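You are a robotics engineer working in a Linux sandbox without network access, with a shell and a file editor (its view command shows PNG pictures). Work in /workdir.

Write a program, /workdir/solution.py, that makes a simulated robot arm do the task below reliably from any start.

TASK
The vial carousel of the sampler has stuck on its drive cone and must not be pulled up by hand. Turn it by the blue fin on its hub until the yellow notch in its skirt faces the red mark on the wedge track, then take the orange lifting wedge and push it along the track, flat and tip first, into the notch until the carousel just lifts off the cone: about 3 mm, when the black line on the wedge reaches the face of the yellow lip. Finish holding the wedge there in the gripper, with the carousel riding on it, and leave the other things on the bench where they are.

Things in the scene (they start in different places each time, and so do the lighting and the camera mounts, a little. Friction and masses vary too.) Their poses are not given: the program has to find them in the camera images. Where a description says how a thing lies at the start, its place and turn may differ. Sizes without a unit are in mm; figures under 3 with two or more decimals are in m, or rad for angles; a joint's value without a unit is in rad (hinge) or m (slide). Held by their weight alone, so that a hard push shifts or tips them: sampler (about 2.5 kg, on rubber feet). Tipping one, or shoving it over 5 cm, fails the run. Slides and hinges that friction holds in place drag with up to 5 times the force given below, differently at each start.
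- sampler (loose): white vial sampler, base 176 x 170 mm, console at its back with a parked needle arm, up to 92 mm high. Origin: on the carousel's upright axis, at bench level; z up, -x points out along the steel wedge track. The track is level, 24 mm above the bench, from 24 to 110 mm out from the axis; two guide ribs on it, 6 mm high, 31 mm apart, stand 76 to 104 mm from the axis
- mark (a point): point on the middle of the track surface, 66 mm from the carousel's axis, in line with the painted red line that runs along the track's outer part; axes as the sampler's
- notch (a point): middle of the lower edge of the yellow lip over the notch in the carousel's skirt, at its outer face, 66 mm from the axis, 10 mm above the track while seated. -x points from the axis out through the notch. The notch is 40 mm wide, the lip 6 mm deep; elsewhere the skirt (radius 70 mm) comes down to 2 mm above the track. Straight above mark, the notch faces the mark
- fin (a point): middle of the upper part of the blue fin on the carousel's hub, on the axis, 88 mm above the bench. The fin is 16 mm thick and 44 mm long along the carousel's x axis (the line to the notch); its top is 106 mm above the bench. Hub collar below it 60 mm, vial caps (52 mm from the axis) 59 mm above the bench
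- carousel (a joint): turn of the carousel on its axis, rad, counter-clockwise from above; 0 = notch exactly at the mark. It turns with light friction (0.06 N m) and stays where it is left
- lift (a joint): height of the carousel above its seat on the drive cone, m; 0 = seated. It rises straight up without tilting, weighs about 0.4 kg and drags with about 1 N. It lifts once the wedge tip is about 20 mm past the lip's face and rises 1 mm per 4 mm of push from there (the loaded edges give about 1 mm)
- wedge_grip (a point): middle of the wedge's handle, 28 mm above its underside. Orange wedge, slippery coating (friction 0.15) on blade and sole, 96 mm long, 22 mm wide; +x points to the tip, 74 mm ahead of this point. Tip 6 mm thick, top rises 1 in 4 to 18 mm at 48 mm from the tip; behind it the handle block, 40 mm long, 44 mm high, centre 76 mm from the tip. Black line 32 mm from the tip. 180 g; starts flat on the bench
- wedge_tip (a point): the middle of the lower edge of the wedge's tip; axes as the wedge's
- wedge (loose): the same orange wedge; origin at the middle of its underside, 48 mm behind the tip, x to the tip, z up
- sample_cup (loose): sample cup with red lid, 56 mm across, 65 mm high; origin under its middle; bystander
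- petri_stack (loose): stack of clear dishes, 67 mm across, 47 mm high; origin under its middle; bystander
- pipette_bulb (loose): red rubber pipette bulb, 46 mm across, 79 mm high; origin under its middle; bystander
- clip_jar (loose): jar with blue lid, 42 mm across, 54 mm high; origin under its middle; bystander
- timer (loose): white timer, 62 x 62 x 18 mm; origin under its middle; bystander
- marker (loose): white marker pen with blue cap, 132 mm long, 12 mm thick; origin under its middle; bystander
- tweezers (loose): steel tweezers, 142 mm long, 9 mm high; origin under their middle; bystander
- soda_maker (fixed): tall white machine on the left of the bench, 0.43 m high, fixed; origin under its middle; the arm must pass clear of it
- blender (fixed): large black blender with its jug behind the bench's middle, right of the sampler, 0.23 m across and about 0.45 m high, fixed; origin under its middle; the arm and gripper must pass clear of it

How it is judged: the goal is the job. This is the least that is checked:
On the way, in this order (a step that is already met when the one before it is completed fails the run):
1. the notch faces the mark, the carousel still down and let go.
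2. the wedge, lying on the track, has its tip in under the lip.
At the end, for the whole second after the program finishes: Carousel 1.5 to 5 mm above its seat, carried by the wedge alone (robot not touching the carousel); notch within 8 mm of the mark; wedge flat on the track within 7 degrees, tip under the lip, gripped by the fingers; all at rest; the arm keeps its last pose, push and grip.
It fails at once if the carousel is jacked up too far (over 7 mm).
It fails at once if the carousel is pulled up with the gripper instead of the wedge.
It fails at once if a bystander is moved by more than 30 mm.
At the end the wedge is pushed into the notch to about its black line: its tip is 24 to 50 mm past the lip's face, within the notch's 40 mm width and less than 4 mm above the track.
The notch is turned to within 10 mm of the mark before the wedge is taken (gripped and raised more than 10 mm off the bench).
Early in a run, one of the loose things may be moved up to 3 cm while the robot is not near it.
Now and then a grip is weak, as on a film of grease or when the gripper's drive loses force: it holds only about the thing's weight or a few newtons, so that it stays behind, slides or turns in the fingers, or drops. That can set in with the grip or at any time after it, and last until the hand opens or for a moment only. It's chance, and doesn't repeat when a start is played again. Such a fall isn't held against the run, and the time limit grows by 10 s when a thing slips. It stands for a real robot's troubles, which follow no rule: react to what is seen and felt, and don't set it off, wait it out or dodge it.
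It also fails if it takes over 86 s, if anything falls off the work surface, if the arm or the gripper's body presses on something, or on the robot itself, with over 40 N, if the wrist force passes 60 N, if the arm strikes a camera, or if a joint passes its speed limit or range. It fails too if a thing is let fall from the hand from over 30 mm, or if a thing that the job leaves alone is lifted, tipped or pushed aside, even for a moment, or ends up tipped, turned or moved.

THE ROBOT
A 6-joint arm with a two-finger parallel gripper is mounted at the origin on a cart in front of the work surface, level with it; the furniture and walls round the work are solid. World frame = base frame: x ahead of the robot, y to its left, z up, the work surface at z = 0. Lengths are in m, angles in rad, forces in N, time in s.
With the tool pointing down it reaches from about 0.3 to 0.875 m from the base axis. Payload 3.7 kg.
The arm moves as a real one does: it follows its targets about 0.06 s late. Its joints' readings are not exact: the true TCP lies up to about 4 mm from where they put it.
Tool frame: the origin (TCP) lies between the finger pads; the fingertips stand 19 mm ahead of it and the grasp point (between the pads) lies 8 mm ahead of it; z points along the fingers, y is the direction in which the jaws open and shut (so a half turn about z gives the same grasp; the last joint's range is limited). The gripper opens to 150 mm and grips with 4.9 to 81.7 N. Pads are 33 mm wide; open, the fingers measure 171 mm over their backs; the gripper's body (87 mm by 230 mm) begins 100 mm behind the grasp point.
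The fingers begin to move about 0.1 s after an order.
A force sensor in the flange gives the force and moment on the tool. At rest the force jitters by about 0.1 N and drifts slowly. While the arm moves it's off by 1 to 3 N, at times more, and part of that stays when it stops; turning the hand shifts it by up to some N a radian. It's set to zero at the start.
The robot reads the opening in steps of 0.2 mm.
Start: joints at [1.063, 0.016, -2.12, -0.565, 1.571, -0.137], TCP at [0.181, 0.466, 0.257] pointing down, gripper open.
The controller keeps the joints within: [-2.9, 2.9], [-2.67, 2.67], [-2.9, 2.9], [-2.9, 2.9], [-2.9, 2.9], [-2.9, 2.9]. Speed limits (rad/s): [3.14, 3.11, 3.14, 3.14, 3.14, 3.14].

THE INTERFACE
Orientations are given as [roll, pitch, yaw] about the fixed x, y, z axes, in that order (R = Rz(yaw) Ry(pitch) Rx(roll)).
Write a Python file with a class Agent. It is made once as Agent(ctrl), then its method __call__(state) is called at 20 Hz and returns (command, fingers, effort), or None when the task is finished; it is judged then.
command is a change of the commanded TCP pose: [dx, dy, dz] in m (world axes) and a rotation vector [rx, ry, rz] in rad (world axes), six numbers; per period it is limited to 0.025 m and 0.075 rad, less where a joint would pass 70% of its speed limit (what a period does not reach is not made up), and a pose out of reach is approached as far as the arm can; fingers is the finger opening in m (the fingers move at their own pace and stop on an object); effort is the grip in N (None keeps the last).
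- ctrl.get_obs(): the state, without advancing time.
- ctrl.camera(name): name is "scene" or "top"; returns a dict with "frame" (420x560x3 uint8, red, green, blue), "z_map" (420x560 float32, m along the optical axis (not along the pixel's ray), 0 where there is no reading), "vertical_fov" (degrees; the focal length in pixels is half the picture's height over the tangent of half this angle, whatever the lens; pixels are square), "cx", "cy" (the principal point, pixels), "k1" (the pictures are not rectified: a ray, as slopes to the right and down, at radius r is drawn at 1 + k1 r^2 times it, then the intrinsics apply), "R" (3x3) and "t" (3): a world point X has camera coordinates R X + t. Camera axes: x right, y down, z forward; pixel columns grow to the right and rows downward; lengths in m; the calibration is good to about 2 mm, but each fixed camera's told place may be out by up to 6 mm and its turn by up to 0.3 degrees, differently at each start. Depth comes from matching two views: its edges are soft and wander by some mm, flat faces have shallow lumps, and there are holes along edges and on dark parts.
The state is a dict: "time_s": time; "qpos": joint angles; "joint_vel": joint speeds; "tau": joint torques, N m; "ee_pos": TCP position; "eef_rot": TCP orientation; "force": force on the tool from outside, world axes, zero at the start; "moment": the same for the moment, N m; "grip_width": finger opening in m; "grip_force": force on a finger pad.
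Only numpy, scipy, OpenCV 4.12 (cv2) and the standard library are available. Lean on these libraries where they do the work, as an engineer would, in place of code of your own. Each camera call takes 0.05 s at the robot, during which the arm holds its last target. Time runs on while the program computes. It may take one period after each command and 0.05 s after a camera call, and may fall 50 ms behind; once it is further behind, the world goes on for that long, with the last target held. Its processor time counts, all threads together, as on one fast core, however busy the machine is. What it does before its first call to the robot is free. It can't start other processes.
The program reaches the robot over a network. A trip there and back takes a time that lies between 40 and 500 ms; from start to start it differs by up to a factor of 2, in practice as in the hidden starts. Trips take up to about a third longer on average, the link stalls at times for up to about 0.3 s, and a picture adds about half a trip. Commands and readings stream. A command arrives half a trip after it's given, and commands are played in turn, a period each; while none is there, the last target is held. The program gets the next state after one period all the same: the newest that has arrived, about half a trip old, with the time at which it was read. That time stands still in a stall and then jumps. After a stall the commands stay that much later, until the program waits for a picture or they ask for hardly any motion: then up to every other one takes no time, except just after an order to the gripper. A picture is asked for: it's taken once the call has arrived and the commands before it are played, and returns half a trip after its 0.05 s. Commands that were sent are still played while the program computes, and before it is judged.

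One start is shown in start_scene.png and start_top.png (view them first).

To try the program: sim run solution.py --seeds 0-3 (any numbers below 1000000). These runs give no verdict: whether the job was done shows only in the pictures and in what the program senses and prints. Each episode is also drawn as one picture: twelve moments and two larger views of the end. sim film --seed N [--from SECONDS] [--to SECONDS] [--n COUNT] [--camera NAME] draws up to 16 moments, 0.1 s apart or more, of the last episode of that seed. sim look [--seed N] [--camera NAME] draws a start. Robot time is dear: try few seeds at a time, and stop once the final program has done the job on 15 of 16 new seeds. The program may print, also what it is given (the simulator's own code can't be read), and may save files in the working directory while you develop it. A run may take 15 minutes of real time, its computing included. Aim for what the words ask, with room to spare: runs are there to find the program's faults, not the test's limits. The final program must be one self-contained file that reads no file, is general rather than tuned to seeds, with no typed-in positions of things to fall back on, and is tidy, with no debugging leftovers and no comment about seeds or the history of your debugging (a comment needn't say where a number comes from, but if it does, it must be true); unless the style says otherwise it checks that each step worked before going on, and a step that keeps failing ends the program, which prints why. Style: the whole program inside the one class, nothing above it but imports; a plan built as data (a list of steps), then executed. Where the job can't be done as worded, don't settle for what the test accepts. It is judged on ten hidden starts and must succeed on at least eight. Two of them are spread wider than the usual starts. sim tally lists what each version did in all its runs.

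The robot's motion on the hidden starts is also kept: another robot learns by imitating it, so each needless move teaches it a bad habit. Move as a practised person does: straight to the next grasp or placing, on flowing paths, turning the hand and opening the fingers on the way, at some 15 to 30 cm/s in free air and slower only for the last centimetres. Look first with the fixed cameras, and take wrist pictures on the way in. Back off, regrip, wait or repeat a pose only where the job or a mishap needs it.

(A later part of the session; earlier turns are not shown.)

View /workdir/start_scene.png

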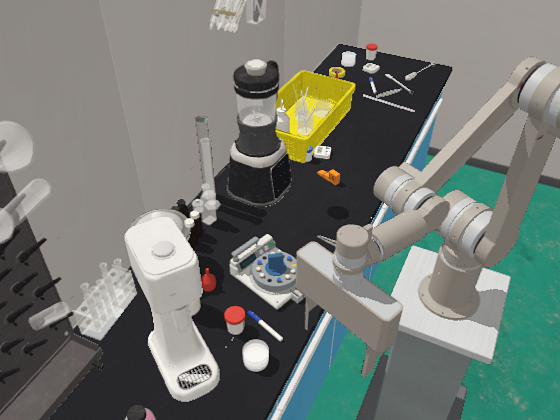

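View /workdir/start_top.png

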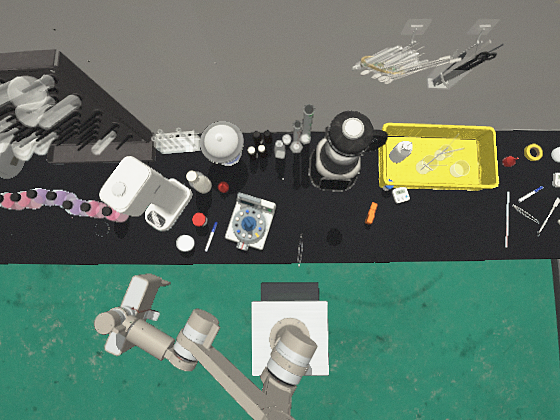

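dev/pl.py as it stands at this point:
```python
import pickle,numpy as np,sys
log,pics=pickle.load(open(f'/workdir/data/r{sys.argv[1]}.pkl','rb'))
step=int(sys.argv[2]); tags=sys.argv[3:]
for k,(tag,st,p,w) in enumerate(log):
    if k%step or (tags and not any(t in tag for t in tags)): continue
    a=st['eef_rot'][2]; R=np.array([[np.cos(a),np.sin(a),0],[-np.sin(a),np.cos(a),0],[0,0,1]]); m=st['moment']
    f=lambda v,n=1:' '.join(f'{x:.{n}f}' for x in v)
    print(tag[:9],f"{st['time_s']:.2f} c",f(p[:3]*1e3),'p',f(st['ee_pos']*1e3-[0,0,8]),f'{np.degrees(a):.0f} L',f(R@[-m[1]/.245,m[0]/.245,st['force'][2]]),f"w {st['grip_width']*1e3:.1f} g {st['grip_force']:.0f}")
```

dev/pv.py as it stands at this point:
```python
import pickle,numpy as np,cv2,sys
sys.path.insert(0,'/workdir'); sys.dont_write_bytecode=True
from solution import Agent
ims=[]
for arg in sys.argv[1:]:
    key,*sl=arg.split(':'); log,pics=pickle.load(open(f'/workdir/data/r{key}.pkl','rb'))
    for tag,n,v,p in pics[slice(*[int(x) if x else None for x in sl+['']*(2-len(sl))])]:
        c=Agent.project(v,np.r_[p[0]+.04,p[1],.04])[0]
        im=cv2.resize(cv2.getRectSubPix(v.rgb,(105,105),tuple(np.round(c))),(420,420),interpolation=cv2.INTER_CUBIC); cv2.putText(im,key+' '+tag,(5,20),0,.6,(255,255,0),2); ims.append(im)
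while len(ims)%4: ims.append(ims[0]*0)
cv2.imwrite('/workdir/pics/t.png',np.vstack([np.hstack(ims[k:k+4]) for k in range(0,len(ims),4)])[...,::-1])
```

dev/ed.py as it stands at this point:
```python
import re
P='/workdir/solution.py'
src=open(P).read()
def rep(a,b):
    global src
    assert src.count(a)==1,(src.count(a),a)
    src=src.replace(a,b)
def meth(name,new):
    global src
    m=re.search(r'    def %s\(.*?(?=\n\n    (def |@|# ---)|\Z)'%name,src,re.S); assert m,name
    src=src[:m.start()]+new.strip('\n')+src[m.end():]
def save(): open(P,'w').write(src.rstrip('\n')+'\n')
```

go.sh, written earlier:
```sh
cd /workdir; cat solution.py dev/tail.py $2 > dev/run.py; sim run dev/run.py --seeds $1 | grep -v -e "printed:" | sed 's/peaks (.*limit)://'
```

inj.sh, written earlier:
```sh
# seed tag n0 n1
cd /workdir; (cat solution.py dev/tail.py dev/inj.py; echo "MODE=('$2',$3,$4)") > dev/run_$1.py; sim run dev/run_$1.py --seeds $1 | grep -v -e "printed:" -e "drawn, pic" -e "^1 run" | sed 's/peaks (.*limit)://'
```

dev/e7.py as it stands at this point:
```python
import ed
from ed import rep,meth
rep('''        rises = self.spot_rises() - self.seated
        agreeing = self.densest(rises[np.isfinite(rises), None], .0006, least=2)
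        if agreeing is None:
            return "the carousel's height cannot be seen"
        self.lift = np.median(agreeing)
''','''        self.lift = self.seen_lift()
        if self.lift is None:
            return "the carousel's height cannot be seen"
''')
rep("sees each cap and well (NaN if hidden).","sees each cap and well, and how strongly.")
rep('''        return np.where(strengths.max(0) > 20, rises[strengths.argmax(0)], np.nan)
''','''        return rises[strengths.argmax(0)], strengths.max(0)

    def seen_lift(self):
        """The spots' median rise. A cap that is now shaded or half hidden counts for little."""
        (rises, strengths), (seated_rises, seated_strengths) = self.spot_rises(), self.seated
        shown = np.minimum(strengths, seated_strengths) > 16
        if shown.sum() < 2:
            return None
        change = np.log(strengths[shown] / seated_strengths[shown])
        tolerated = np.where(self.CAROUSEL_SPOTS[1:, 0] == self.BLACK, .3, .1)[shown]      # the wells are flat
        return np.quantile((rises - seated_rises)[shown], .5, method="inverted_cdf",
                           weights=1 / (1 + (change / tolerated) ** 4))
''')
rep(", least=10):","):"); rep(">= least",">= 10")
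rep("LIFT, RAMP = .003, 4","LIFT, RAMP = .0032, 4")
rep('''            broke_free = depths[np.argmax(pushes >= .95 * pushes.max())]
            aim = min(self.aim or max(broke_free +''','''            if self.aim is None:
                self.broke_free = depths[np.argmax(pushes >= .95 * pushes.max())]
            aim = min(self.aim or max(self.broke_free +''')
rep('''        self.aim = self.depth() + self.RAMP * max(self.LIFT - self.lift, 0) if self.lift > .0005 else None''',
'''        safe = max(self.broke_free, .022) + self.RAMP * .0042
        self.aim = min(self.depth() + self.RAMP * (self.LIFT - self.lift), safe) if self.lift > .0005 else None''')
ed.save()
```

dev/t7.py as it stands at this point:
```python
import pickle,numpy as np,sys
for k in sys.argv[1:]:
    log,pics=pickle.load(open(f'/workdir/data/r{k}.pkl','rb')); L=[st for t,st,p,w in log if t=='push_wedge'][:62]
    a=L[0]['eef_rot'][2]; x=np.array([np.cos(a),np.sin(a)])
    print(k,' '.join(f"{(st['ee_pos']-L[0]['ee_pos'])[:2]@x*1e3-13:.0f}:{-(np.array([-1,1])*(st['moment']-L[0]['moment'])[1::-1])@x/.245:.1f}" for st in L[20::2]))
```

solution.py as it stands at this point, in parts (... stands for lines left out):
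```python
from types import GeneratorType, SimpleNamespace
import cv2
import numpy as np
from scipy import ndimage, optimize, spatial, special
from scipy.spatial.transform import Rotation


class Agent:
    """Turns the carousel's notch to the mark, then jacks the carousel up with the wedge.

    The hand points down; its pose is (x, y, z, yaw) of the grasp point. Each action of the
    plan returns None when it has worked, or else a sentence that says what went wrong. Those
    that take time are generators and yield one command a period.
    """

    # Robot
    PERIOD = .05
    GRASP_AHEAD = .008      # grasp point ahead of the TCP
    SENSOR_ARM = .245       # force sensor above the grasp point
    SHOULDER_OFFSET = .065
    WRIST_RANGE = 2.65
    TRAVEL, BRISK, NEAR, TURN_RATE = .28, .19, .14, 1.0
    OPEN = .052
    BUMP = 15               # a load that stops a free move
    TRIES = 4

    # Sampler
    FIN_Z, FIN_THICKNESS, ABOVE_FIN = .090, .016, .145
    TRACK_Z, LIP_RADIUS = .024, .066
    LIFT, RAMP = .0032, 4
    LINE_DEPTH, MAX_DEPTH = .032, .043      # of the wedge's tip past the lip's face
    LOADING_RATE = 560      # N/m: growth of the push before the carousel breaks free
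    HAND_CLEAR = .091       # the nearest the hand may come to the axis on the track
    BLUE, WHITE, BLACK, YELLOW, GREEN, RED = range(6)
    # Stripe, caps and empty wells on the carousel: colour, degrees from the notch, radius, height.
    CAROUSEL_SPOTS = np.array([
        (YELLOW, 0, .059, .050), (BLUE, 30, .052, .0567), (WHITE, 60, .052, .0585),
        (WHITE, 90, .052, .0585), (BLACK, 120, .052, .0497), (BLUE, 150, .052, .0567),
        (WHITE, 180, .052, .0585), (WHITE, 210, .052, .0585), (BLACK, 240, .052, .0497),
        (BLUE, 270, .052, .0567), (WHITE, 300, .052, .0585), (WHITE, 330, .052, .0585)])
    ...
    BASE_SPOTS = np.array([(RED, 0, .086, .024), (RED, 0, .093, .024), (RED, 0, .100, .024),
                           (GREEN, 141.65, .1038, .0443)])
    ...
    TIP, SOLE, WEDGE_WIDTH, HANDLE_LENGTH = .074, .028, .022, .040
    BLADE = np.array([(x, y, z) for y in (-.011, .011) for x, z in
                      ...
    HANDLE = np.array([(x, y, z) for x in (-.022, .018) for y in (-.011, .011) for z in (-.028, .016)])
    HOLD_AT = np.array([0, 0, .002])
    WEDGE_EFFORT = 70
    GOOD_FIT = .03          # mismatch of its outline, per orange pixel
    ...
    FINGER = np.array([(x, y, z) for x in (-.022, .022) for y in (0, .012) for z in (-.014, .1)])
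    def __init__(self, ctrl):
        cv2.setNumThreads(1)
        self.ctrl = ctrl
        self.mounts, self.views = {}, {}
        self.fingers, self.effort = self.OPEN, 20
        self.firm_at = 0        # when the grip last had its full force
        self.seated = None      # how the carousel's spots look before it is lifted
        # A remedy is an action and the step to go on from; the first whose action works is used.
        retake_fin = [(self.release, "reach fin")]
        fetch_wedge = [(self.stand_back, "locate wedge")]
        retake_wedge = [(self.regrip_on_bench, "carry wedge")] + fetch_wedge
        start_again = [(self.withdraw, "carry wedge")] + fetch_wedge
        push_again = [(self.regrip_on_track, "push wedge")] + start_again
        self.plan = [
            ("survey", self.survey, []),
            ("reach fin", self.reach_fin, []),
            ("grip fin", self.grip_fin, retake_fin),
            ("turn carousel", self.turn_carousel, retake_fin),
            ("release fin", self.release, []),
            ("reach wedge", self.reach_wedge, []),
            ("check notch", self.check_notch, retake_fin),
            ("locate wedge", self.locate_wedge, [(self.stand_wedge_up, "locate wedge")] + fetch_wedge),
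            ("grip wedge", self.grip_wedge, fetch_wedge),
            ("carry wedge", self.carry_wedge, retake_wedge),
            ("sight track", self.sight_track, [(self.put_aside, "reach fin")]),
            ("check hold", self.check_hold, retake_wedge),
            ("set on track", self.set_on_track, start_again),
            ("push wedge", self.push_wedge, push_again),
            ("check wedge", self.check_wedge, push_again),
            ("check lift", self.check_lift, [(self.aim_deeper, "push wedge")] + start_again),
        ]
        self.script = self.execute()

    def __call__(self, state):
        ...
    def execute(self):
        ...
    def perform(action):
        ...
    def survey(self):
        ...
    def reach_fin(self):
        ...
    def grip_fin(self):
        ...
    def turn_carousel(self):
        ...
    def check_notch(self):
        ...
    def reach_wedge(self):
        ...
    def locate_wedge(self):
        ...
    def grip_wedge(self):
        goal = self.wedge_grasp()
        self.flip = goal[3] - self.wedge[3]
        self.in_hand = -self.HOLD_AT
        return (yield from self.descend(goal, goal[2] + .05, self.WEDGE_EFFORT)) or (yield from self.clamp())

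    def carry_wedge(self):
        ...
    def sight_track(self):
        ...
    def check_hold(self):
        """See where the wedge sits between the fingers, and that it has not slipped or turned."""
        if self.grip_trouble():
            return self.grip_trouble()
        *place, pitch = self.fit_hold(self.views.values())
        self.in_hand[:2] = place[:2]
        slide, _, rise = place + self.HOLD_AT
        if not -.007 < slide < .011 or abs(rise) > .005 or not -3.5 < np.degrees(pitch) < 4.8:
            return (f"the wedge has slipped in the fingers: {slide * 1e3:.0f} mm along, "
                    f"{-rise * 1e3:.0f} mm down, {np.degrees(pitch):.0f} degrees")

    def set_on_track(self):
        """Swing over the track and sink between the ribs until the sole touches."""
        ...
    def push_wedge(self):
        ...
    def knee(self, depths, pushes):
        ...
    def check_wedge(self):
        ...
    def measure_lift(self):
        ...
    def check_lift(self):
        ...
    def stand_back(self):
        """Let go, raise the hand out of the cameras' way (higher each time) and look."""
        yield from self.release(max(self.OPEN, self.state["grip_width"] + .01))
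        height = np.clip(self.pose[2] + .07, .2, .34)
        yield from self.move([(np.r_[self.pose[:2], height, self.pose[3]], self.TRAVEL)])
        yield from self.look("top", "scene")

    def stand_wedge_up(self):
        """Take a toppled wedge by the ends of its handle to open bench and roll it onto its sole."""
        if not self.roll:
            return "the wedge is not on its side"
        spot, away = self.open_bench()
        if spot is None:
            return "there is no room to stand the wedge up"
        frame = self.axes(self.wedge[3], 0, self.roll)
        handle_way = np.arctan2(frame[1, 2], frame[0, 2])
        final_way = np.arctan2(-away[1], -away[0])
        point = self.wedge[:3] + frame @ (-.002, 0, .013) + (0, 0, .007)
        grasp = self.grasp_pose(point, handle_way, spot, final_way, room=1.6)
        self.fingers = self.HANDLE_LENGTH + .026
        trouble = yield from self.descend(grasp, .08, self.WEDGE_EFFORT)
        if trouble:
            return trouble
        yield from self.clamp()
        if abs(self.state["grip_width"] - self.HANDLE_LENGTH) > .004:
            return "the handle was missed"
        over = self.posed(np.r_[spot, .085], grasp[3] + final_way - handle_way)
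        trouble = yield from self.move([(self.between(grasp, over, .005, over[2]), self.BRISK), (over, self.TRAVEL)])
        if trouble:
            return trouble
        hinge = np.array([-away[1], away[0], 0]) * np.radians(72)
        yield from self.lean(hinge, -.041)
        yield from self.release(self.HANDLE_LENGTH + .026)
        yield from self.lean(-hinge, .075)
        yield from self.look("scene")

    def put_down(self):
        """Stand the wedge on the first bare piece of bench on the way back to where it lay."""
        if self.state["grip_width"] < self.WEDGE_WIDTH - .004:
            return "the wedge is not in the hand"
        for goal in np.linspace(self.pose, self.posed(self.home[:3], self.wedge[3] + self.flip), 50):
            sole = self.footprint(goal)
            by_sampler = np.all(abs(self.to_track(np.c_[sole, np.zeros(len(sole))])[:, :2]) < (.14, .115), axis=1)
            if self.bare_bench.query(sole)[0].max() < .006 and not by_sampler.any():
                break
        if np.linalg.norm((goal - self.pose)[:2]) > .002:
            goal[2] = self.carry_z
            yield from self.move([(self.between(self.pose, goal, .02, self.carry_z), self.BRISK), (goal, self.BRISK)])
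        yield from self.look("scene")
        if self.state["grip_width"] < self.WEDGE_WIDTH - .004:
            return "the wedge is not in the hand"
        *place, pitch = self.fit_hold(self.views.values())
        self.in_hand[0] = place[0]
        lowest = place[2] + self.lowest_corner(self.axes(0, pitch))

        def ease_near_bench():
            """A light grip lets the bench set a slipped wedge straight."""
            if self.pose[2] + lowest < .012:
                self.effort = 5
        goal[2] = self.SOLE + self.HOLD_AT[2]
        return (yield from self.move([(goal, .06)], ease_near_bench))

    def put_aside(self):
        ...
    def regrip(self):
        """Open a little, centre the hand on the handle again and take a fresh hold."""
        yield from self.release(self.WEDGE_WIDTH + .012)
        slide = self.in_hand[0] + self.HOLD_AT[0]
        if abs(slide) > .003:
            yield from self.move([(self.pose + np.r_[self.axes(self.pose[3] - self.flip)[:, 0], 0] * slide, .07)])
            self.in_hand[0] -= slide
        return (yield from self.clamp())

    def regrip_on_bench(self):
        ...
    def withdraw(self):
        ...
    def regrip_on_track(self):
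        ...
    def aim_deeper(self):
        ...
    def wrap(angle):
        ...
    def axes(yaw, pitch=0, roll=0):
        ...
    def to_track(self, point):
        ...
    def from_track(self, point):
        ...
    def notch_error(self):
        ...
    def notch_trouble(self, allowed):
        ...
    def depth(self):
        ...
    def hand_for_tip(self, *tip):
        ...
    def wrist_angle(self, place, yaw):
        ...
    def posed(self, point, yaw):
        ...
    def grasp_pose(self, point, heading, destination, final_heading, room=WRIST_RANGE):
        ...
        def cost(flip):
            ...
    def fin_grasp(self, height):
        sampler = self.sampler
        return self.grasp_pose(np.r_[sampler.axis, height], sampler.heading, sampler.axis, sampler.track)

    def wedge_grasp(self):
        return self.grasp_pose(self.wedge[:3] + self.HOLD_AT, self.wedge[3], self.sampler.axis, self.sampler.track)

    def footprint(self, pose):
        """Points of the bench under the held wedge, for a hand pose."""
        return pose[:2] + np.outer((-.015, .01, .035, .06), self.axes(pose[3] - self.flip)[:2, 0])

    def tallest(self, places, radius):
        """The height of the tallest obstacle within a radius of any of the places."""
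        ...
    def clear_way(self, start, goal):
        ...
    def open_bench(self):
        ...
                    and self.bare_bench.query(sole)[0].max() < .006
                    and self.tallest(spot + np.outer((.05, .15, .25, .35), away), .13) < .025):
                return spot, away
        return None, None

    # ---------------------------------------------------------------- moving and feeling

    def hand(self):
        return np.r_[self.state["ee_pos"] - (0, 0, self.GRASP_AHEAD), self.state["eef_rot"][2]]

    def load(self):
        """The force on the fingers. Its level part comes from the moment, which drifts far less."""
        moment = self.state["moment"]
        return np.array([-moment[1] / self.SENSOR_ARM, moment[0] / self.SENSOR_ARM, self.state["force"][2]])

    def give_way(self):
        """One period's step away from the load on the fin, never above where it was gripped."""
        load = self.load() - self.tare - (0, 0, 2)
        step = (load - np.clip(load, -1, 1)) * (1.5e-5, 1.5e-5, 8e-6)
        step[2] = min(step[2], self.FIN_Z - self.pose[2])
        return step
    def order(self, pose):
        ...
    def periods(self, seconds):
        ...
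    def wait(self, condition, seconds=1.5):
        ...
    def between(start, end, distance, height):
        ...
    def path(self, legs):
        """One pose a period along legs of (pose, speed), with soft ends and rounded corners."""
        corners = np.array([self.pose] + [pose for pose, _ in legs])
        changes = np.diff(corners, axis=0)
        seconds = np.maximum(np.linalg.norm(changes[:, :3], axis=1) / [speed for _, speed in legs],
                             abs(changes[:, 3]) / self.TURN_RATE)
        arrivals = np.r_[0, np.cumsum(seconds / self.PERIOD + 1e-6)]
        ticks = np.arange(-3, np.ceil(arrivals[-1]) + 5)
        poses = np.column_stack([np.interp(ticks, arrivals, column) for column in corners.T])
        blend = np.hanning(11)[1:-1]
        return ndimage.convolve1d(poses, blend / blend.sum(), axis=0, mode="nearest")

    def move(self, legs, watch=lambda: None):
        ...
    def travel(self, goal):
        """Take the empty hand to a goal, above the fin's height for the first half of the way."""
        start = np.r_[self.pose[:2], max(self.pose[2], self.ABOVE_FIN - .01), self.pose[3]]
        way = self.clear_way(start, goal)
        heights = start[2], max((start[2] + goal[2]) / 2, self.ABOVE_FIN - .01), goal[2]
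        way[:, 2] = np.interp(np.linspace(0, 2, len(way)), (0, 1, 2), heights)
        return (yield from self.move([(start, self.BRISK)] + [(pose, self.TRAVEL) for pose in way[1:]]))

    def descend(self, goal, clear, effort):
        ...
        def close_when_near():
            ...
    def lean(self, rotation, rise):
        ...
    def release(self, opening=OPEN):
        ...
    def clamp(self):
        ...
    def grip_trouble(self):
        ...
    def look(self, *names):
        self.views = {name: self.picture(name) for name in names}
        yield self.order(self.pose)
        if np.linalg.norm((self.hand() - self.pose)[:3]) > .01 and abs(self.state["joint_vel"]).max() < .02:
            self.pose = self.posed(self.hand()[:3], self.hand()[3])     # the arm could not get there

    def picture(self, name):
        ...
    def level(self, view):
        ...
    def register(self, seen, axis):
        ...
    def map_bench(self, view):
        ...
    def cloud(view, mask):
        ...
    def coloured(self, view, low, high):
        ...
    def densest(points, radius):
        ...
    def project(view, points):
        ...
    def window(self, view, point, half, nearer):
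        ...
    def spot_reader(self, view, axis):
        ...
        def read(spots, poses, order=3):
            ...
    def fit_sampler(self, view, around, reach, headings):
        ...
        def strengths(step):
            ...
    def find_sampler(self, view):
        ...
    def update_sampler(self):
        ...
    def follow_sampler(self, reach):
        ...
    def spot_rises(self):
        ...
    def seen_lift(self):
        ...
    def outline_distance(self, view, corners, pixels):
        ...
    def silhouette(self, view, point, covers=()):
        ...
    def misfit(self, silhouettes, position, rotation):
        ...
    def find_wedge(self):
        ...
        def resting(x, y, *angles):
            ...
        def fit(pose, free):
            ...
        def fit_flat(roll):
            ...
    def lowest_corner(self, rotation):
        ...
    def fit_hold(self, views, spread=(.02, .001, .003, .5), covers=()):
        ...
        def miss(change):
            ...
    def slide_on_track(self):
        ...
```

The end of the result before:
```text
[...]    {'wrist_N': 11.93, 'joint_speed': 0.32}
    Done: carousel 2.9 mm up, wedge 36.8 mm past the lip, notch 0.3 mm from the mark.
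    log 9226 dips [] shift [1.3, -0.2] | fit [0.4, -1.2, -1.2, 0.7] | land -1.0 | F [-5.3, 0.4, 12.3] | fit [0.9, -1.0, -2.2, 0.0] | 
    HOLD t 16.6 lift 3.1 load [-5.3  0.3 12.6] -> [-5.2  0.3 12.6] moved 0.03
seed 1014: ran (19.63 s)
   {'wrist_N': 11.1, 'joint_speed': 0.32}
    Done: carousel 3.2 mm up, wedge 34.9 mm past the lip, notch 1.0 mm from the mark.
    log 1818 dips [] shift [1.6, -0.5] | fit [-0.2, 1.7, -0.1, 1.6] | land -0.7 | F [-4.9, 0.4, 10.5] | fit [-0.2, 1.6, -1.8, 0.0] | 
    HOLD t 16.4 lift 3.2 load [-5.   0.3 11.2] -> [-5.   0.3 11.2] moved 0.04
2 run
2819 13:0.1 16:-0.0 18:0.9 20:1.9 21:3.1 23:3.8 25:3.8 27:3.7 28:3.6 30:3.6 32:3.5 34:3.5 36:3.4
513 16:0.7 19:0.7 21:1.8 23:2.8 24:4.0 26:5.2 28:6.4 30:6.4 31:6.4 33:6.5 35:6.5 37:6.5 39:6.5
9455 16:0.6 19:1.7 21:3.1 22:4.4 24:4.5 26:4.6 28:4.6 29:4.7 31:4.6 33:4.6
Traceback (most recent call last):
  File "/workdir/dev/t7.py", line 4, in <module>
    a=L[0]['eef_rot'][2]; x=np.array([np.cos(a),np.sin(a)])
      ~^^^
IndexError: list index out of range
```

```bash
cd /workdir; python3 dev/pl.py 1906 1 set_on withdraw 2>/dev/null | sed -n 18,46p; python3 dev/pl.py 1906 3 grip_fin turn release | tail -14; python3 dev/pv.py 1906:3:11
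```

View /workdir/pics/t.png

```text
set_on_tr 18.07 c 329.8 69.2 60.4 p 335.2 66.0 73.0 -8 L 0.0 0.5 -2.3 w 21.5 g 70
set_on_tr 18.12 c 330.3 69.1 58.9 p 336.0 68.4 71.7 -8 L 0.1 0.4 -1.5 w 21.5 g 70
set_on_tr 18.17 c 330.6 69.1 57.8 p 336.6 69.6 70.1 -8 L 0.0 0.2 -1.8 w 21.5 g 70
set_on_tr 18.22 c 330.9 69.0 57.1 p 337.4 69.8 68.2 -8 L 0.2 -0.0 -1.6 w 21.5 g 70
set_on_tr 18.27 c 331.0 69.0 56.7 p 338.0 69.8 66.1 -8 L 0.3 0.1 -1.2 w 21.5 g 70
set_on_tr 18.32 c 331.0 69.0 56.5 p 338.1 69.6 64.1 -8 L 0.2 -0.0 -1.7 w 21.5 g 70
set_on_tr 18.37 c 331.1 69.0 56.5 p 338.1 69.5 62.4 -8 L 0.2 -0.0 -1.6 w 21.5 g 70
set_on_tr 18.42 c 331.4 69.0 56.1 p 338.1 69.4 61.4 -8 L 0.2 -0.1 -1.8 w 21.5 g 70
set_on_tr 18.47 c 331.7 68.9 55.8 p 338.2 69.3 60.9 -8 L 0.2 -0.0 -2.0 w 21.5 g 70
set_on_tr 18.52 c 332.1 68.9 55.4 p 338.4 69.3 60.9 -8 L 0.2 -0.1 -1.6 w 21.5 g 70
set_on_tr 18.57 c 332.4 68.8 55.1 p 338.6 69.3 61.1 -8 L 0.2 0.0 -2.0 w 21.5 g 70
set_on_tr 18.62 c 332.8 68.8 54.7 p 338.9 69.3 61.3 -8 L 0.1 -0.0 -1.5 w 21.5 g 70
set_on_tr 18.67 c 333.1 68.7 54.4 p 339.2 69.3 61.2 -8 L 0.2 -0.1 -1.1 w 21.5 g 70
set_on_tr 18.72 c 333.5 68.7 54.0 p 339.3 69.2 60.9 -8 L 0.1 -0.0 -1.6 w 21.5 g 70
set_on_tr 18.77 c 333.8 68.6 53.7 p 339.6 69.1 60.4 -8 L 0.1 0.0 -1.9 w 21.5 g 70
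set_on_tr 18.82 c 334.2 68.5 53.3 p 340.0 69.1 60.0 -8 L 0.1 -0.0 -1.7 w 21.5 g 70
set_on_tr 18.87 c 334.5 68.5 53.0 p 340.5 69.1 59.6 -8 L 0.1 -0.0 -0.6 w 21.5 g 70
withdraw 18.92 c 334.5 68.5 53.0 p 341.1 69.0 59.4 -8 L -0.0 -0.1 2.8 w 21.5 g 70
withdraw 18.97 c 334.1 68.6 53.0 p 341.8 69.0 59.3 -8 L -0.3 -0.1 5.8 w 21.5 g 70
withdraw 19.02 c 333.4 68.7 53.1 p 342.5 68.9 59.1 -8 L -0.6 -0.2 8.6 w 21.5 g 70
withdraw 19.07 c 332.3 68.8 53.3 p 343.1 68.9 59.0 -8 L -0.6 -0.2 10.7 w 21.5 g 70
withdraw 19.12 c 330.9 69.0 54.0 p 343.4 68.9 59.0 -8 L -0.8 -0.3 11.5 w 21.5 g 70
withdraw 19.17 c 329.5 69.2 55.3 p 343.5 68.9 59.0 -8 L -0.6 -0.4 8.9 w 21.5 g 70
withdraw 19.22 c 328.4 69.4 57.3 p 343.5 68.9 59.2 -8 L 2.3 0.1 3.4 w 21.5 g 70
withdraw 19.27 c 327.6 69.5 59.8 p 342.7 68.9 59.2 -8 L 2.4 0.2 3.5 w 21.5 g 70
withdraw 19.32 c 327.2 69.6 62.5 p 341.0 68.9 59.2 -8 L 2.2 0.1 2.4 w 21.5 g 70
withdraw 19.37 c 327.1 69.6 65.0 p 338.7 69.0 59.5 -9 L 0.8 0.0 -0.8 w 21.5 g 70
withdraw 19.42 c 327.1 69.6 66.9 p 335.8 69.2 60.2 -9 L -0.1 -0.0 -2.9 w 21.5 g 70
withdraw 19.47 c 327.1 69.6 68.1 p 334.0 69.4 62.1 -9 L 0.1 0.1 -2.4 w 21.5 g 70
grip_fin 3.92 c 475.9 69.4 90.0 p 476.2 69.9 90.4 55 L -0.0 0.0 -0.2 w 35.6 g 0
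turn_caro 4.07 c 476.2 69.2 89.5 p 477.3 69.0 91.4 55 L -1.3 -3.2 -4.1 w 16.1 g 7
turn_caro 4.22 c 476.3 69.0 89.4 p 477.2 69.0 91.4 55 L -1.6 -6.2 -4.8 w 15.8 g 25
turn_caro 4.37 c 476.4 68.9 89.3 p 477.3 69.0 91.4 55 L -1.8 -5.7 -3.6 w 15.8 g 25
turn_caro 4.52 c 476.5 68.7 89.2 p 477.3 69.0 91.4 52 L -1.3 -4.4 -2.7 w 15.8 g 25
turn_caro 4.67 c 476.5 68.6 89.2 p 477.3 69.0 91.3 44 L -1.0 -3.5 -1.0 w 15.8 g 25
turn_caro 4.82 c 476.6 68.5 89.1 p 477.4 69.0 91.2 36 L -0.1 -3.3 -1.1 w 15.8 g 25
turn_caro 4.97 c 476.6 68.5 89.1 p 477.4 69.0 91.2 27 L 0.6 -3.0 -0.9 w 15.8 g 25
turn_caro 5.12 c 476.7 68.4 89.1 p 477.4 69.0 91.2 19 L 1.2 -2.6 -1.9 w 15.8 g 25
turn_caro 5.27 c 476.7 68.4 89.0 p 477.4 69.1 91.1 10 L 1.8 -2.1 -0.9 w 15.8 g 25
turn_caro 5.42 c 476.8 68.4 89.0 p 477.4 69.1 91.1 2 L 2.3 -1.6 -1.4 w 15.8 g 25
turn_caro 5.57 c 476.8 68.3 88.9 p 477.5 69.1 91.0 -5 L 2.8 -1.1 -1.4 w 15.8 g 25
release 5.72 c 476.9 68.3 88.9 p 477.5 69.1 90.9 -8 L 3.6 -1.0 -1.1 w 15.8 g 25
release 5.87 c 476.9 68.3 88.9 p 477.6 69.0 90.6 -8 L -0.3 -1.3 6.2 w 15.8 g 25
```

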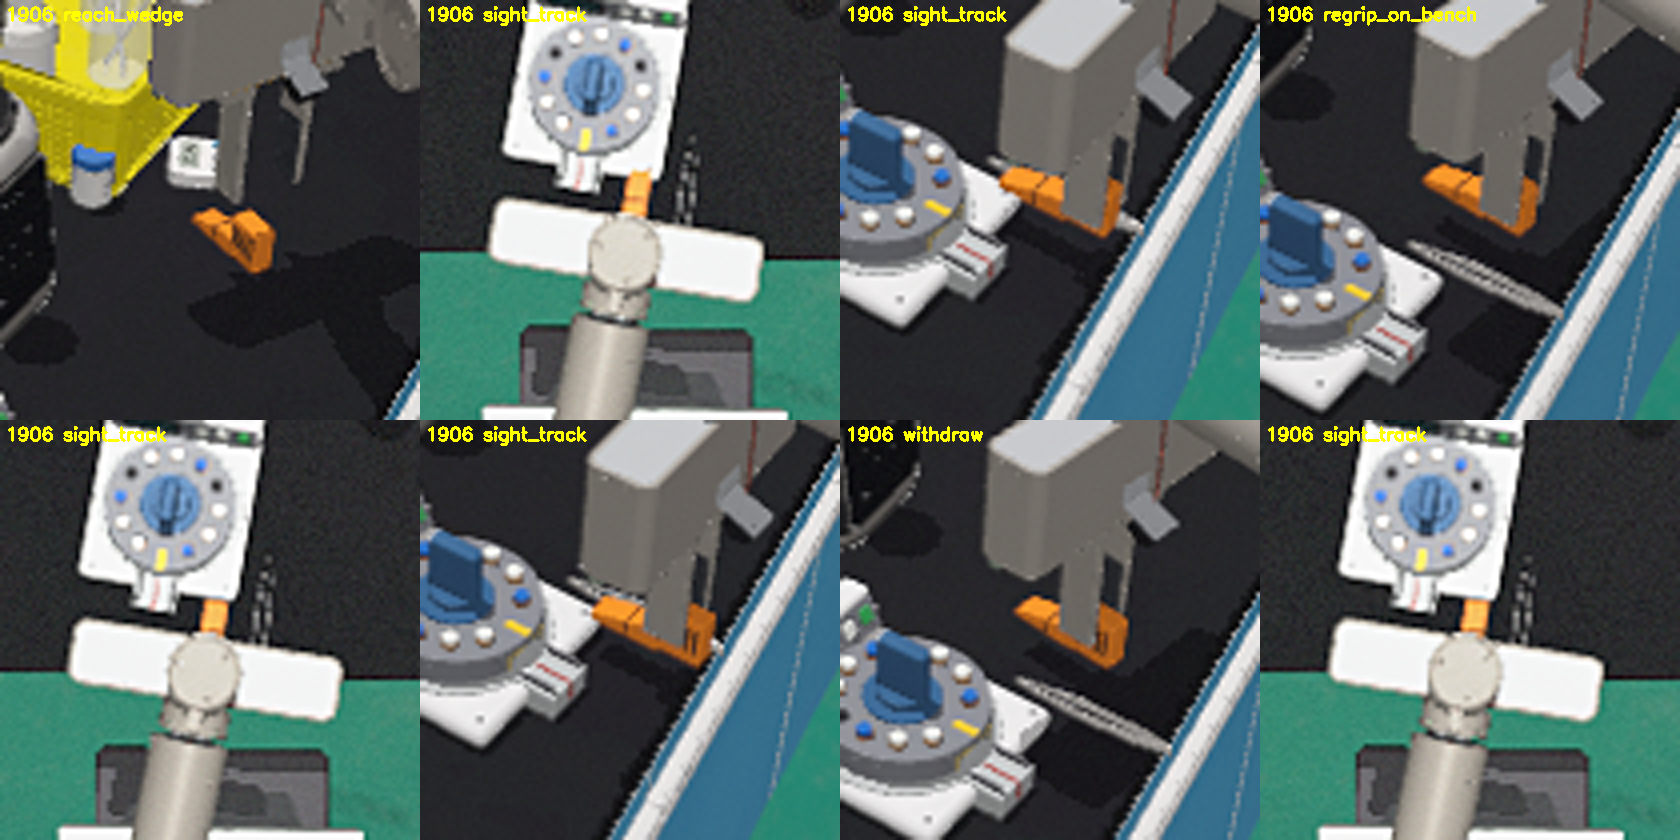

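```bash
cd /workdir; python3 - <<'E'
import pickle,numpy as np,glob
from scipy.optimize import least_squares
np.set_printoptions(suppress=True,linewidth=200)
log,pics=pickle.load(open('/workdir/data/r1906.pkl','rb'))
for tag,st,p,w in log[::4]:
    if 10.6<st['time_s']<12.6 or 16<st['time_s']<19: print(f"{st['time_s']:.2f}",tag,p.round(3),st['ee_pos'].round(3),st['eef_rot'].round(3),st['qpos'].round(3))
Q=[];P=[];R=[]
for f in glob.glob('/workdir/data/r[0-9]*.pkl'):
    L=pickle.load(open(f,'rb'))[0]; R.append((round(np.hypot(*[p for t,s,p,w in L if t[:4]=='turn'][0][:2]),3),round(min(s['qpos'][2] for t,s,p,w in L),2)))
    for t,st,p,w in L[::15]:
        if abs(st['eef_rot'][1])<.003: Q.append(st['qpos']);P.append(st['ee_pos'])
Q=np.array(Q);P=np.array(P); print(np.array(sorted(R)).T)
rad=P[:,0]*np.cos(Q[:,0])+P[:,1]*np.sin(Q[:,0]); lat=-P[:,0]*np.sin(Q[:,0])+P[:,1]*np.cos(Q[:,0]); print(lat.mean(),lat.std())
A=np.c_[np.ones(len(Q)),np.exp(-1j*Q[:,1]),np.exp(-1j*(Q[:,1]-Q[:,2]))]; c=np.linalg.lstsq(A,rad+1j*P[:,2],rcond=None)[0]; print(c,abs(A@c-rad-1j*P[:,2]).max())
for q3 in(-2.9,-2.87,-2.85):
    d=abs(c[1]+c[2]*np.exp(1j*q3)); print(q3,[round(float(np.hypot(c[0].real+np.sqrt(max(d*d-(z+.008-c[0].imag)**2,0)),lat.mean())),3) for z in(.03,.054,.069,.1,.145,.2)])
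E
```

```text
10.64 carry_wedge [ 0.409 -0.207  0.069 -0.39 ] [ 0.433 -0.263  0.078] [ 3.141 -0.    -0.453] [-0.681  0.465 -2.355 -1.249  1.571 -0.228]
10.84 carry_wedge [ 0.387 -0.156  0.069 -0.333] [ 0.411 -0.212  0.078] [ 3.141 -0.    -0.395] [-0.624  0.42  -2.489 -1.339  1.57  -0.228]
11.04 carry_wedge [ 0.365 -0.105  0.069 -0.276] [ 0.389 -0.16   0.078] [ 3.141 -0.001 -0.338] [-0.554  0.386 -2.614 -1.431  1.571 -0.215]
11.24 carry_wedge [ 0.343 -0.053  0.069 -0.219] [ 0.367 -0.109  0.078] [ 3.141 -0.001 -0.282] [-0.468  0.368 -2.73  -1.528  1.571 -0.186]
11.44 carry_wedge [ 0.323 -0.007  0.069 -0.169] [ 0.345 -0.058  0.079] [ 3.141 -0.004 -0.225] [-0.362  0.368 -2.834 -1.635  1.571 -0.136]
11.64 carry_wedge [ 0.317  0.007  0.069 -0.152] [ 0.326 -0.01   0.078] [-3.141  0.007 -0.172] [-0.241  0.373 -2.9   -1.695  1.571 -0.069]
12.29 regrip_on_bench [ 0.317  0.007  0.069 -0.153] [0.324 0.008 0.082] [ 3.141  0.008 -0.153] [-0.187  0.337 -2.899 -1.658  1.57  -0.035]
12.49 regrip_on_bench [ 0.324 -0.011  0.069 -0.172] [0.324 0.007 0.082] [ 3.141  0.008 -0.154] [-0.189  0.337 -2.899 -1.656  1.57  -0.035]
16.12 carry_wedge [ 0.355 -0.065  0.065 -0.228] [ 0.368 -0.08   0.05 ] [-3.141  0.019 -0.248] [-0.394  0.517 -2.754 -1.68   1.569 -0.147]
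16.32 carry_wedge [ 0.331 -0.022  0.069 -0.178] [ 0.365 -0.069  0.078] [ 3.14   0.003 -0.233] [-0.369  0.36  -2.759 -1.545  1.569 -0.135]
16.52 carry_wedge [ 0.317  0.003  0.069 -0.149] [ 0.341 -0.026  0.083] [ 3.141  0.006 -0.184] [-0.275  0.322 -2.842 -1.588  1.57  -0.091]
16.72 sight_track [ 0.316  0.005  0.069 -0.147] [0.324 0.004 0.082] [ 3.142  0.012 -0.147] [-0.199  0.334 -2.897 -1.649  1.57  -0.052]
17.37 set_on_track [ 0.317  0.01   0.069 -0.147] [0.324 0.005 0.082] [ 3.141  0.008 -0.147] [-0.195  0.337 -2.899 -1.658  1.57  -0.048]
17.57 set_on_track [ 0.321  0.033  0.069 -0.147] [0.325 0.008 0.082] [ 3.141  0.007 -0.15 ] [-0.184  0.337 -2.897 -1.657  1.57  -0.034]
17.77 set_on_track [ 0.325  0.058  0.069 -0.147] [0.328 0.03  0.082] [ 3.14   0.009 -0.149] [-0.116  0.334 -2.881 -1.636  1.57   0.033]
17.97 set_on_track [ 0.329  0.069  0.064 -0.148] [0.333 0.057 0.082] [ 3.141  0.007 -0.147] [-0.034  0.332 -2.856 -1.61   1.571  0.113]
18.17 set_on_track [ 0.331  0.069  0.058 -0.148] [0.337 0.07  0.078] [ 3.141  0.006 -0.146] [ 0.004  0.362 -2.845 -1.63   1.571  0.15 ]
18.37 set_on_track [ 0.331  0.069  0.056 -0.148] [0.338 0.069 0.07 ] [ 3.14   0.01  -0.148] [ 0.004  0.416 -2.847 -1.682  1.571  0.151]
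18.57 set_on_track [ 0.332  0.069  0.055 -0.148] [0.339 0.069 0.069] [ 3.141  0.009 -0.148] [ 0.003  0.429 -2.848 -1.697  1.571  0.151]
18.77 set_on_track [ 0.334  0.069  0.054 -0.148] [0.34  0.069 0.068] [ 3.141  0.008 -0.148] [ 0.002  0.435 -2.847 -1.704  1.571  0.15 ]
18.97 withdraw [ 0.334  0.069  0.053 -0.148] [0.342 0.069 0.067] [ 3.141  0.006 -0.148] [ 0.002  0.446 -2.844 -1.712  1.571  0.15 ]
[[ 0.481  0.495  0.501  0.502  0.507  0.517  0.521  0.525  0.534  0.535  0.539  0.542  0.542  0.543  0.546  0.547  0.547  0.548  0.552  0.553  0.553  0.555  0.556  0.558  0.56   0.56   0.564  0.567
   0.568  0.569  0.571  0.573  0.574  0.576  0.58   0.583  0.584  0.585  0.587  0.589  0.589  0.593  0.595  0.597  0.599  0.605  0.608  0.619  0.628]
 [-2.9   -2.9   -2.86  -2.9   -2.89  -2.83  -2.83  -2.78  -2.76  -2.79  -2.75  -2.73  -2.73  -2.87  -2.72  -2.76  -2.71  -2.75  -2.73  -2.84  -2.72  -2.7   -2.72  -2.77  -2.74  -2.71  -2.66  -2.7
  -2.69  -2.74  -2.65  -2.63  -2.67  -2.63  -2.62  -2.6   -2.65  -2.6   -2.67  -2.71  -2.68  -2.63  -2.63  -2.73  -2.76  -2.55  -2.58  -2.56  -2.44 ]]
0.06817937922007314 0.00024567032807790786
[ 0.21283959+0.01643998j -0.00033079+0.4158653j  -0.000031  +0.32672404j] 0.0029166418216841684
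-2.9 [0.343, 0.337, 0.33, 0.307, 0.223, 0.223]
-2.87 [0.351, 0.345, 0.339, 0.318, 0.223, 0.223]
-2.85 [0.357, 0.351, 0.345, 0.325, 0.249, 0.223]
```

```bash
cd /workdir/dev; cat > e11.py <<'E'
import ed
from ed import rep,meth
rep('''    The hand points down; its pose is (x, y, z, yaw) of the grasp point. Each action of the
    plan returns None when it has worked, or else a sentence that says what went wrong. Those
    that take time are generators and yield one command a period.
''','''    A hand pose is (x, y, z, yaw) of the grasp point; the hand points down unless it has to be
    tilted about the jaws' axis. Each action of the plan returns None when it has worked, or else
    a sentence that says what went wrong. Those that take time yield one command a period.
''')
rep("    SHOULDER_OFFSET = .065\n","    WRIST_ARM = .265        # wrist above the grasp point\n    SHOULDER_OFFSET = .068\n    # Hand heights, and how near the base the elbow's range lets the wrist come at each.\n    INNER_REACH = (.03, .069, .1, .13), (.351, .339, .318, .27)\n")
rep("LIFT, RAMP = .0032, 4","LIFT, RAMP = .003, 4")
rep("        self.firm_at = 0 ","        self.tilt = self.tilt_goal = 0\n        self.firm_at = 0 ")
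meth("hand",'''
    def hand(self):
        yaw = self.state["eef_rot"][2]
        return np.r_[self.state["ee_pos"] - self.GRASP_AHEAD * self.axes(yaw, self.tilt)[:, 2], yaw]
''')
meth("load",'''
    def load(self):
        """The force on the fingers. Its level part comes from the moment, which drifts far less."""
        moment, up = self.state["moment"], self.axes(self.pose[3], self.tilt)[:, 2]
        return np.array([-moment[1], moment[0], 0]) / self.SENSOR_ARM + self.state["force"][2] * up
''')
meth("order",'''
    def order(self, pose, tilt_step=.025):
        """The command that takes the hand to a pose and a step on towards its tilt goal."""
        before = self.axes(self.pose[3], self.tilt)
        self.tilt += np.clip(self.tilt_goal - self.tilt, -tilt_step, tilt_step)
        self.stride, self.pose = pose - self.pose, pose.copy()
        after = self.axes(self.pose[3], self.tilt)
        shift = self.stride[:3] + self.GRASP_AHEAD * (after - before)[:, 2]
        return np.r_[shift, Rotation.from_matrix(after @ before.T).as_rotvec()], self.fingers, self.effort
''')
meth("lean",'''
    def lean(self, tilt, rise):
        """Swing the hand to a tilt while it rises or sinks."""
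        change, shares = tilt - self.tilt_goal, np.hanning(50)
        for share in shares / shares.sum():
            self.tilt_goal += share * change
            yield self.order(self.pose + (0, 0, share * rise, 0), tilt_step=.06)
''')
rep('''        hinge = np.array([-away[1], away[0], 0]) * np.radians(72)
        yield from self.lean(hinge, -.041)''','''        yield from self.lean(-np.radians(72) * np.cos(over[3] - final_way), -.041)''')
rep("self.lean(-hinge, .075)","self.lean(0, .075)")
rep('''        self.in_hand = -self.HOLD_AT
''','''        self.in_hand = -self.HOLD_AT
        self.tilt_goal = self.tilt_for_track(goal)
''')
rep('''        slide = self.in_hand[0] + self.HOLD_AT[0]
        if abs(slide) > .003:
''','''        slide = self.in_hand[0] + self.HOLD_AT[0]
        self.tilt_goal = self.tilt_for_track(self.pose)
        if abs(slide) > .003 or abs(self.tilt_goal - self.tilt) > .025:
''')
rep('''        height = np.clip(self.pose[2] + .07, .2, .34)
''','''        height, self.tilt_goal = np.clip(self.pose[2] + .07, .2, .34), 0
''')
rep('''        way = self.clear_way(start, goal)
''','''        way, self.tilt_goal = self.clear_way(start, goal), 0
''')
rep('''{np.degrees(pitch):.0f} degrees")
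''','''{np.degrees(pitch):.0f} degrees")
        if self.too_near(self.hand_for_tip(-.080, 0, self.TRACK_Z)).any():
            return "the track is too near the base for this grip"
''')
rep(" and not by_sampler.any():"," and not by_sampler.any() and not cramped:")
rep('''            if self.bare_bench.query(sole)[0].max() < .006 and not by''','''            cramped = self.too_near(np.r_[goal[:2], self.SOLE, goal[3]]).any()
            if self.bare_bench.query(sole)[0].max() < .006 and not by''')
rep('''        blend = np.hanning(11)''','''        poses[:, :2] += self.too_near(poses)
        blend = np.hanning(11)''')
rep('''    def footprint(self''','''    def too_near(self, poses):
        """The outward shift that hand poses need for the elbow to stay within its range."""
        yaw = poses[..., 3]
        wrist = poses[..., :2] + self.WRIST_ARM * np.sin(self.tilt_goal) * np.stack([np.cos(yaw), np.sin(yaw)], -1)
        radius = np.linalg.norm(wrist, axis=-1, keepdims=True)
        return wrist * np.maximum(np.interp(poses[..., 2:3], *self.INNER_REACH) / radius - 1, 0)

    def tilt_for_track(self, grasp):
        """The tilt towards the wedge's tip that a track near the base calls for, if there is room."""
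        entry = self.from_track(np.array([(-.088 - self.TIP, side, 0) for side in (-.066, 0, .066)]))
        missing = self.INNER_REACH[1][0] - min(np.linalg.norm(entry, axis=1).min(), np.linalg.norm(grasp[:2]))
        tilt = np.clip(missing / self.WRIST_ARM, 0, .26) * np.cos(self.flip)
        body = grasp[:3] + np.array([(0, side, .15) for side in (-.075, 0, .075)]) @ self.axes(grasp[3], tilt).T
        return tilt if self.tallest(body[:, :2], .075) < grasp[2] + .07 else 0

    def footprint(self''')
rep("[:3]) > .01 and","[:3]) > .004 and")
ed.save()
E
python3 e11.py; for s in 1009 7 22; do bash go.sh $s dev/hold.py; done; bash inj.sh 6 set_on_track 1 9
cat > big.py <<'E'

Held=Agent
class Agent(Held):
    def tilt_for_track(s,g): return .24
E
bash go.sh 11 "dev/hold.py dev/big.py"; python3 - <<'E'
import pickle
for k in('1906','3627','5894'): print(min(s['qpos'][2] for t,s,p,w in pickle.load(open(f'/workdir/data/r{k}.pkl','rb'))[0]))
E
python3 pv.py 8406:4:8 1906:4:8
```

View /workdir/pics/t.png

```text
seed 1009: ran (24.48 s)
   {'wrist_N': 21.52, 'joint_speed': 0.32}
    11.7 s, carry wedge: the grip has lost its force
    Done: carousel 3.0 mm up, wedge 38.5 mm past the lip, notch 0.9 mm from the mark.
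    log 1906 dips [('carry_wedge', 11.2, 61), ('carry_wedge', 11.3, 46)] shift [1.5, -0.3] | fit [3.9, -0.4, -1.2, 1.3] | regrip_on_bench:None | fit [-0.6, -0.6, -1.8, 1.7] | land -0.6 | F [-9.0, -0.2, 20.4] | fit [-0.7, -0.5, -2.1, 0.0] | 
    HOLD t 21.3 lift 3.0 load [-9.1 -0.2 20.7] -> [-9.1 -0.3 20.7] moved 0.03
1 run
seed 7: ran (20.72 s, 0.18 s of it while the program computed)
   {'wrist_N': 7.48, 'joint_speed': 0.33}
    Done: carousel 3.2 mm up, wedge 37.4 mm past the lip, notch 1.1 mm from the mark.
    log 3627 dips [] shift [0.7, 0.6] | fit [-0.3, 1.1, -0.5, -0.7] | land -1.6 | F [-4.5, 0.3, 6.2] | fit [-0.2, 1.1, -2.0, 0.0] | 
    HOLD t 17.5 lift 3.1 load [-4.6  0.3  6.6] -> [-4.6  0.2  6.5] moved 0.04
1 run
seed 22: ran (19.55 s)
   {'wrist_N': 17.02, 'joint_speed': 0.33}
    Done: carousel 3.3 mm up, wedge 38.1 mm past the lip, notch 0.8 mm from the mark.
    log 5894 dips [] shift [-0.0, 1.1] | fit [2.0, 2.5, 2.0, 2.3] | land -1.7 | F [-7.5, 0.1, 16.3] | fit [1.4, 2.3, -1.8, 0.0] | 
    HOLD t 16.2 lift 3.3 load [-7.7  0.1 16.4] -> [-7.7  0.1 16.5] moved 0.04
1 run
seed 6: ran (25.57 s)
   {'wrist_N': 11.61, 'joint_speed': 0.48}
    13.6 s, set on track: the wedge is not square between the fingers
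    Done: carousel 3.4 mm up, wedge 34.8 mm past the lip, notch 1.1 mm from the mark.
    log 5105 dips [('carry_wedge', 10.7, 20), ('carry_wedge', 10.7, 17), ('set_on_track', 13.4, 0)] shift [3.3, -2.2] | fit [-1.0, 0.9, -0.4, 4.0] | land 15.0 | withdraw:the wedge is not in the hand | stand_back:None | fit [-0.4, 0.5, -2.7, 2.0] | land 1.6 | F [-3.8, 0.2, 5.3] | fit [0.1, 0.8, -2.2, 0.0]
seed 11: stopped at 19.60 s: the program stopped with an error, or used up its computing time (19.6 s)
   {'wrist_N': 11.5, 'joint_speed': 0.32}
    Traceback (most recent call last):
      File "/workdir/dev/run.py", line 958, in __call__
        out=Base.__call__(s,st)
      File "/workdir/dev/run.py", line 98, in __call__
        return next(self.script, None)
      File "/workdir/dev/run.py", line 974, in execute
        s.notes.append(f'\nHOLD t {t0:.1f} lift {s.lift*1e3:.1f} load {L[0].round(1)} -> {L[-1].round(1)} moved {np.ptp(P,axis=0).max()*1e3:.2f}')
                                                 ~~~~~~^~~~
    TypeError: unsupported operand type(s) for *: 'NoneType' and 'float'
    Done: carousel 2.4 mm up, wedge 36.7 mm past the lip, notch 2.5 mm from the mark.
1 run
-2.7894675539523273
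-2.8272154666683456
-2.8143646240608504
```

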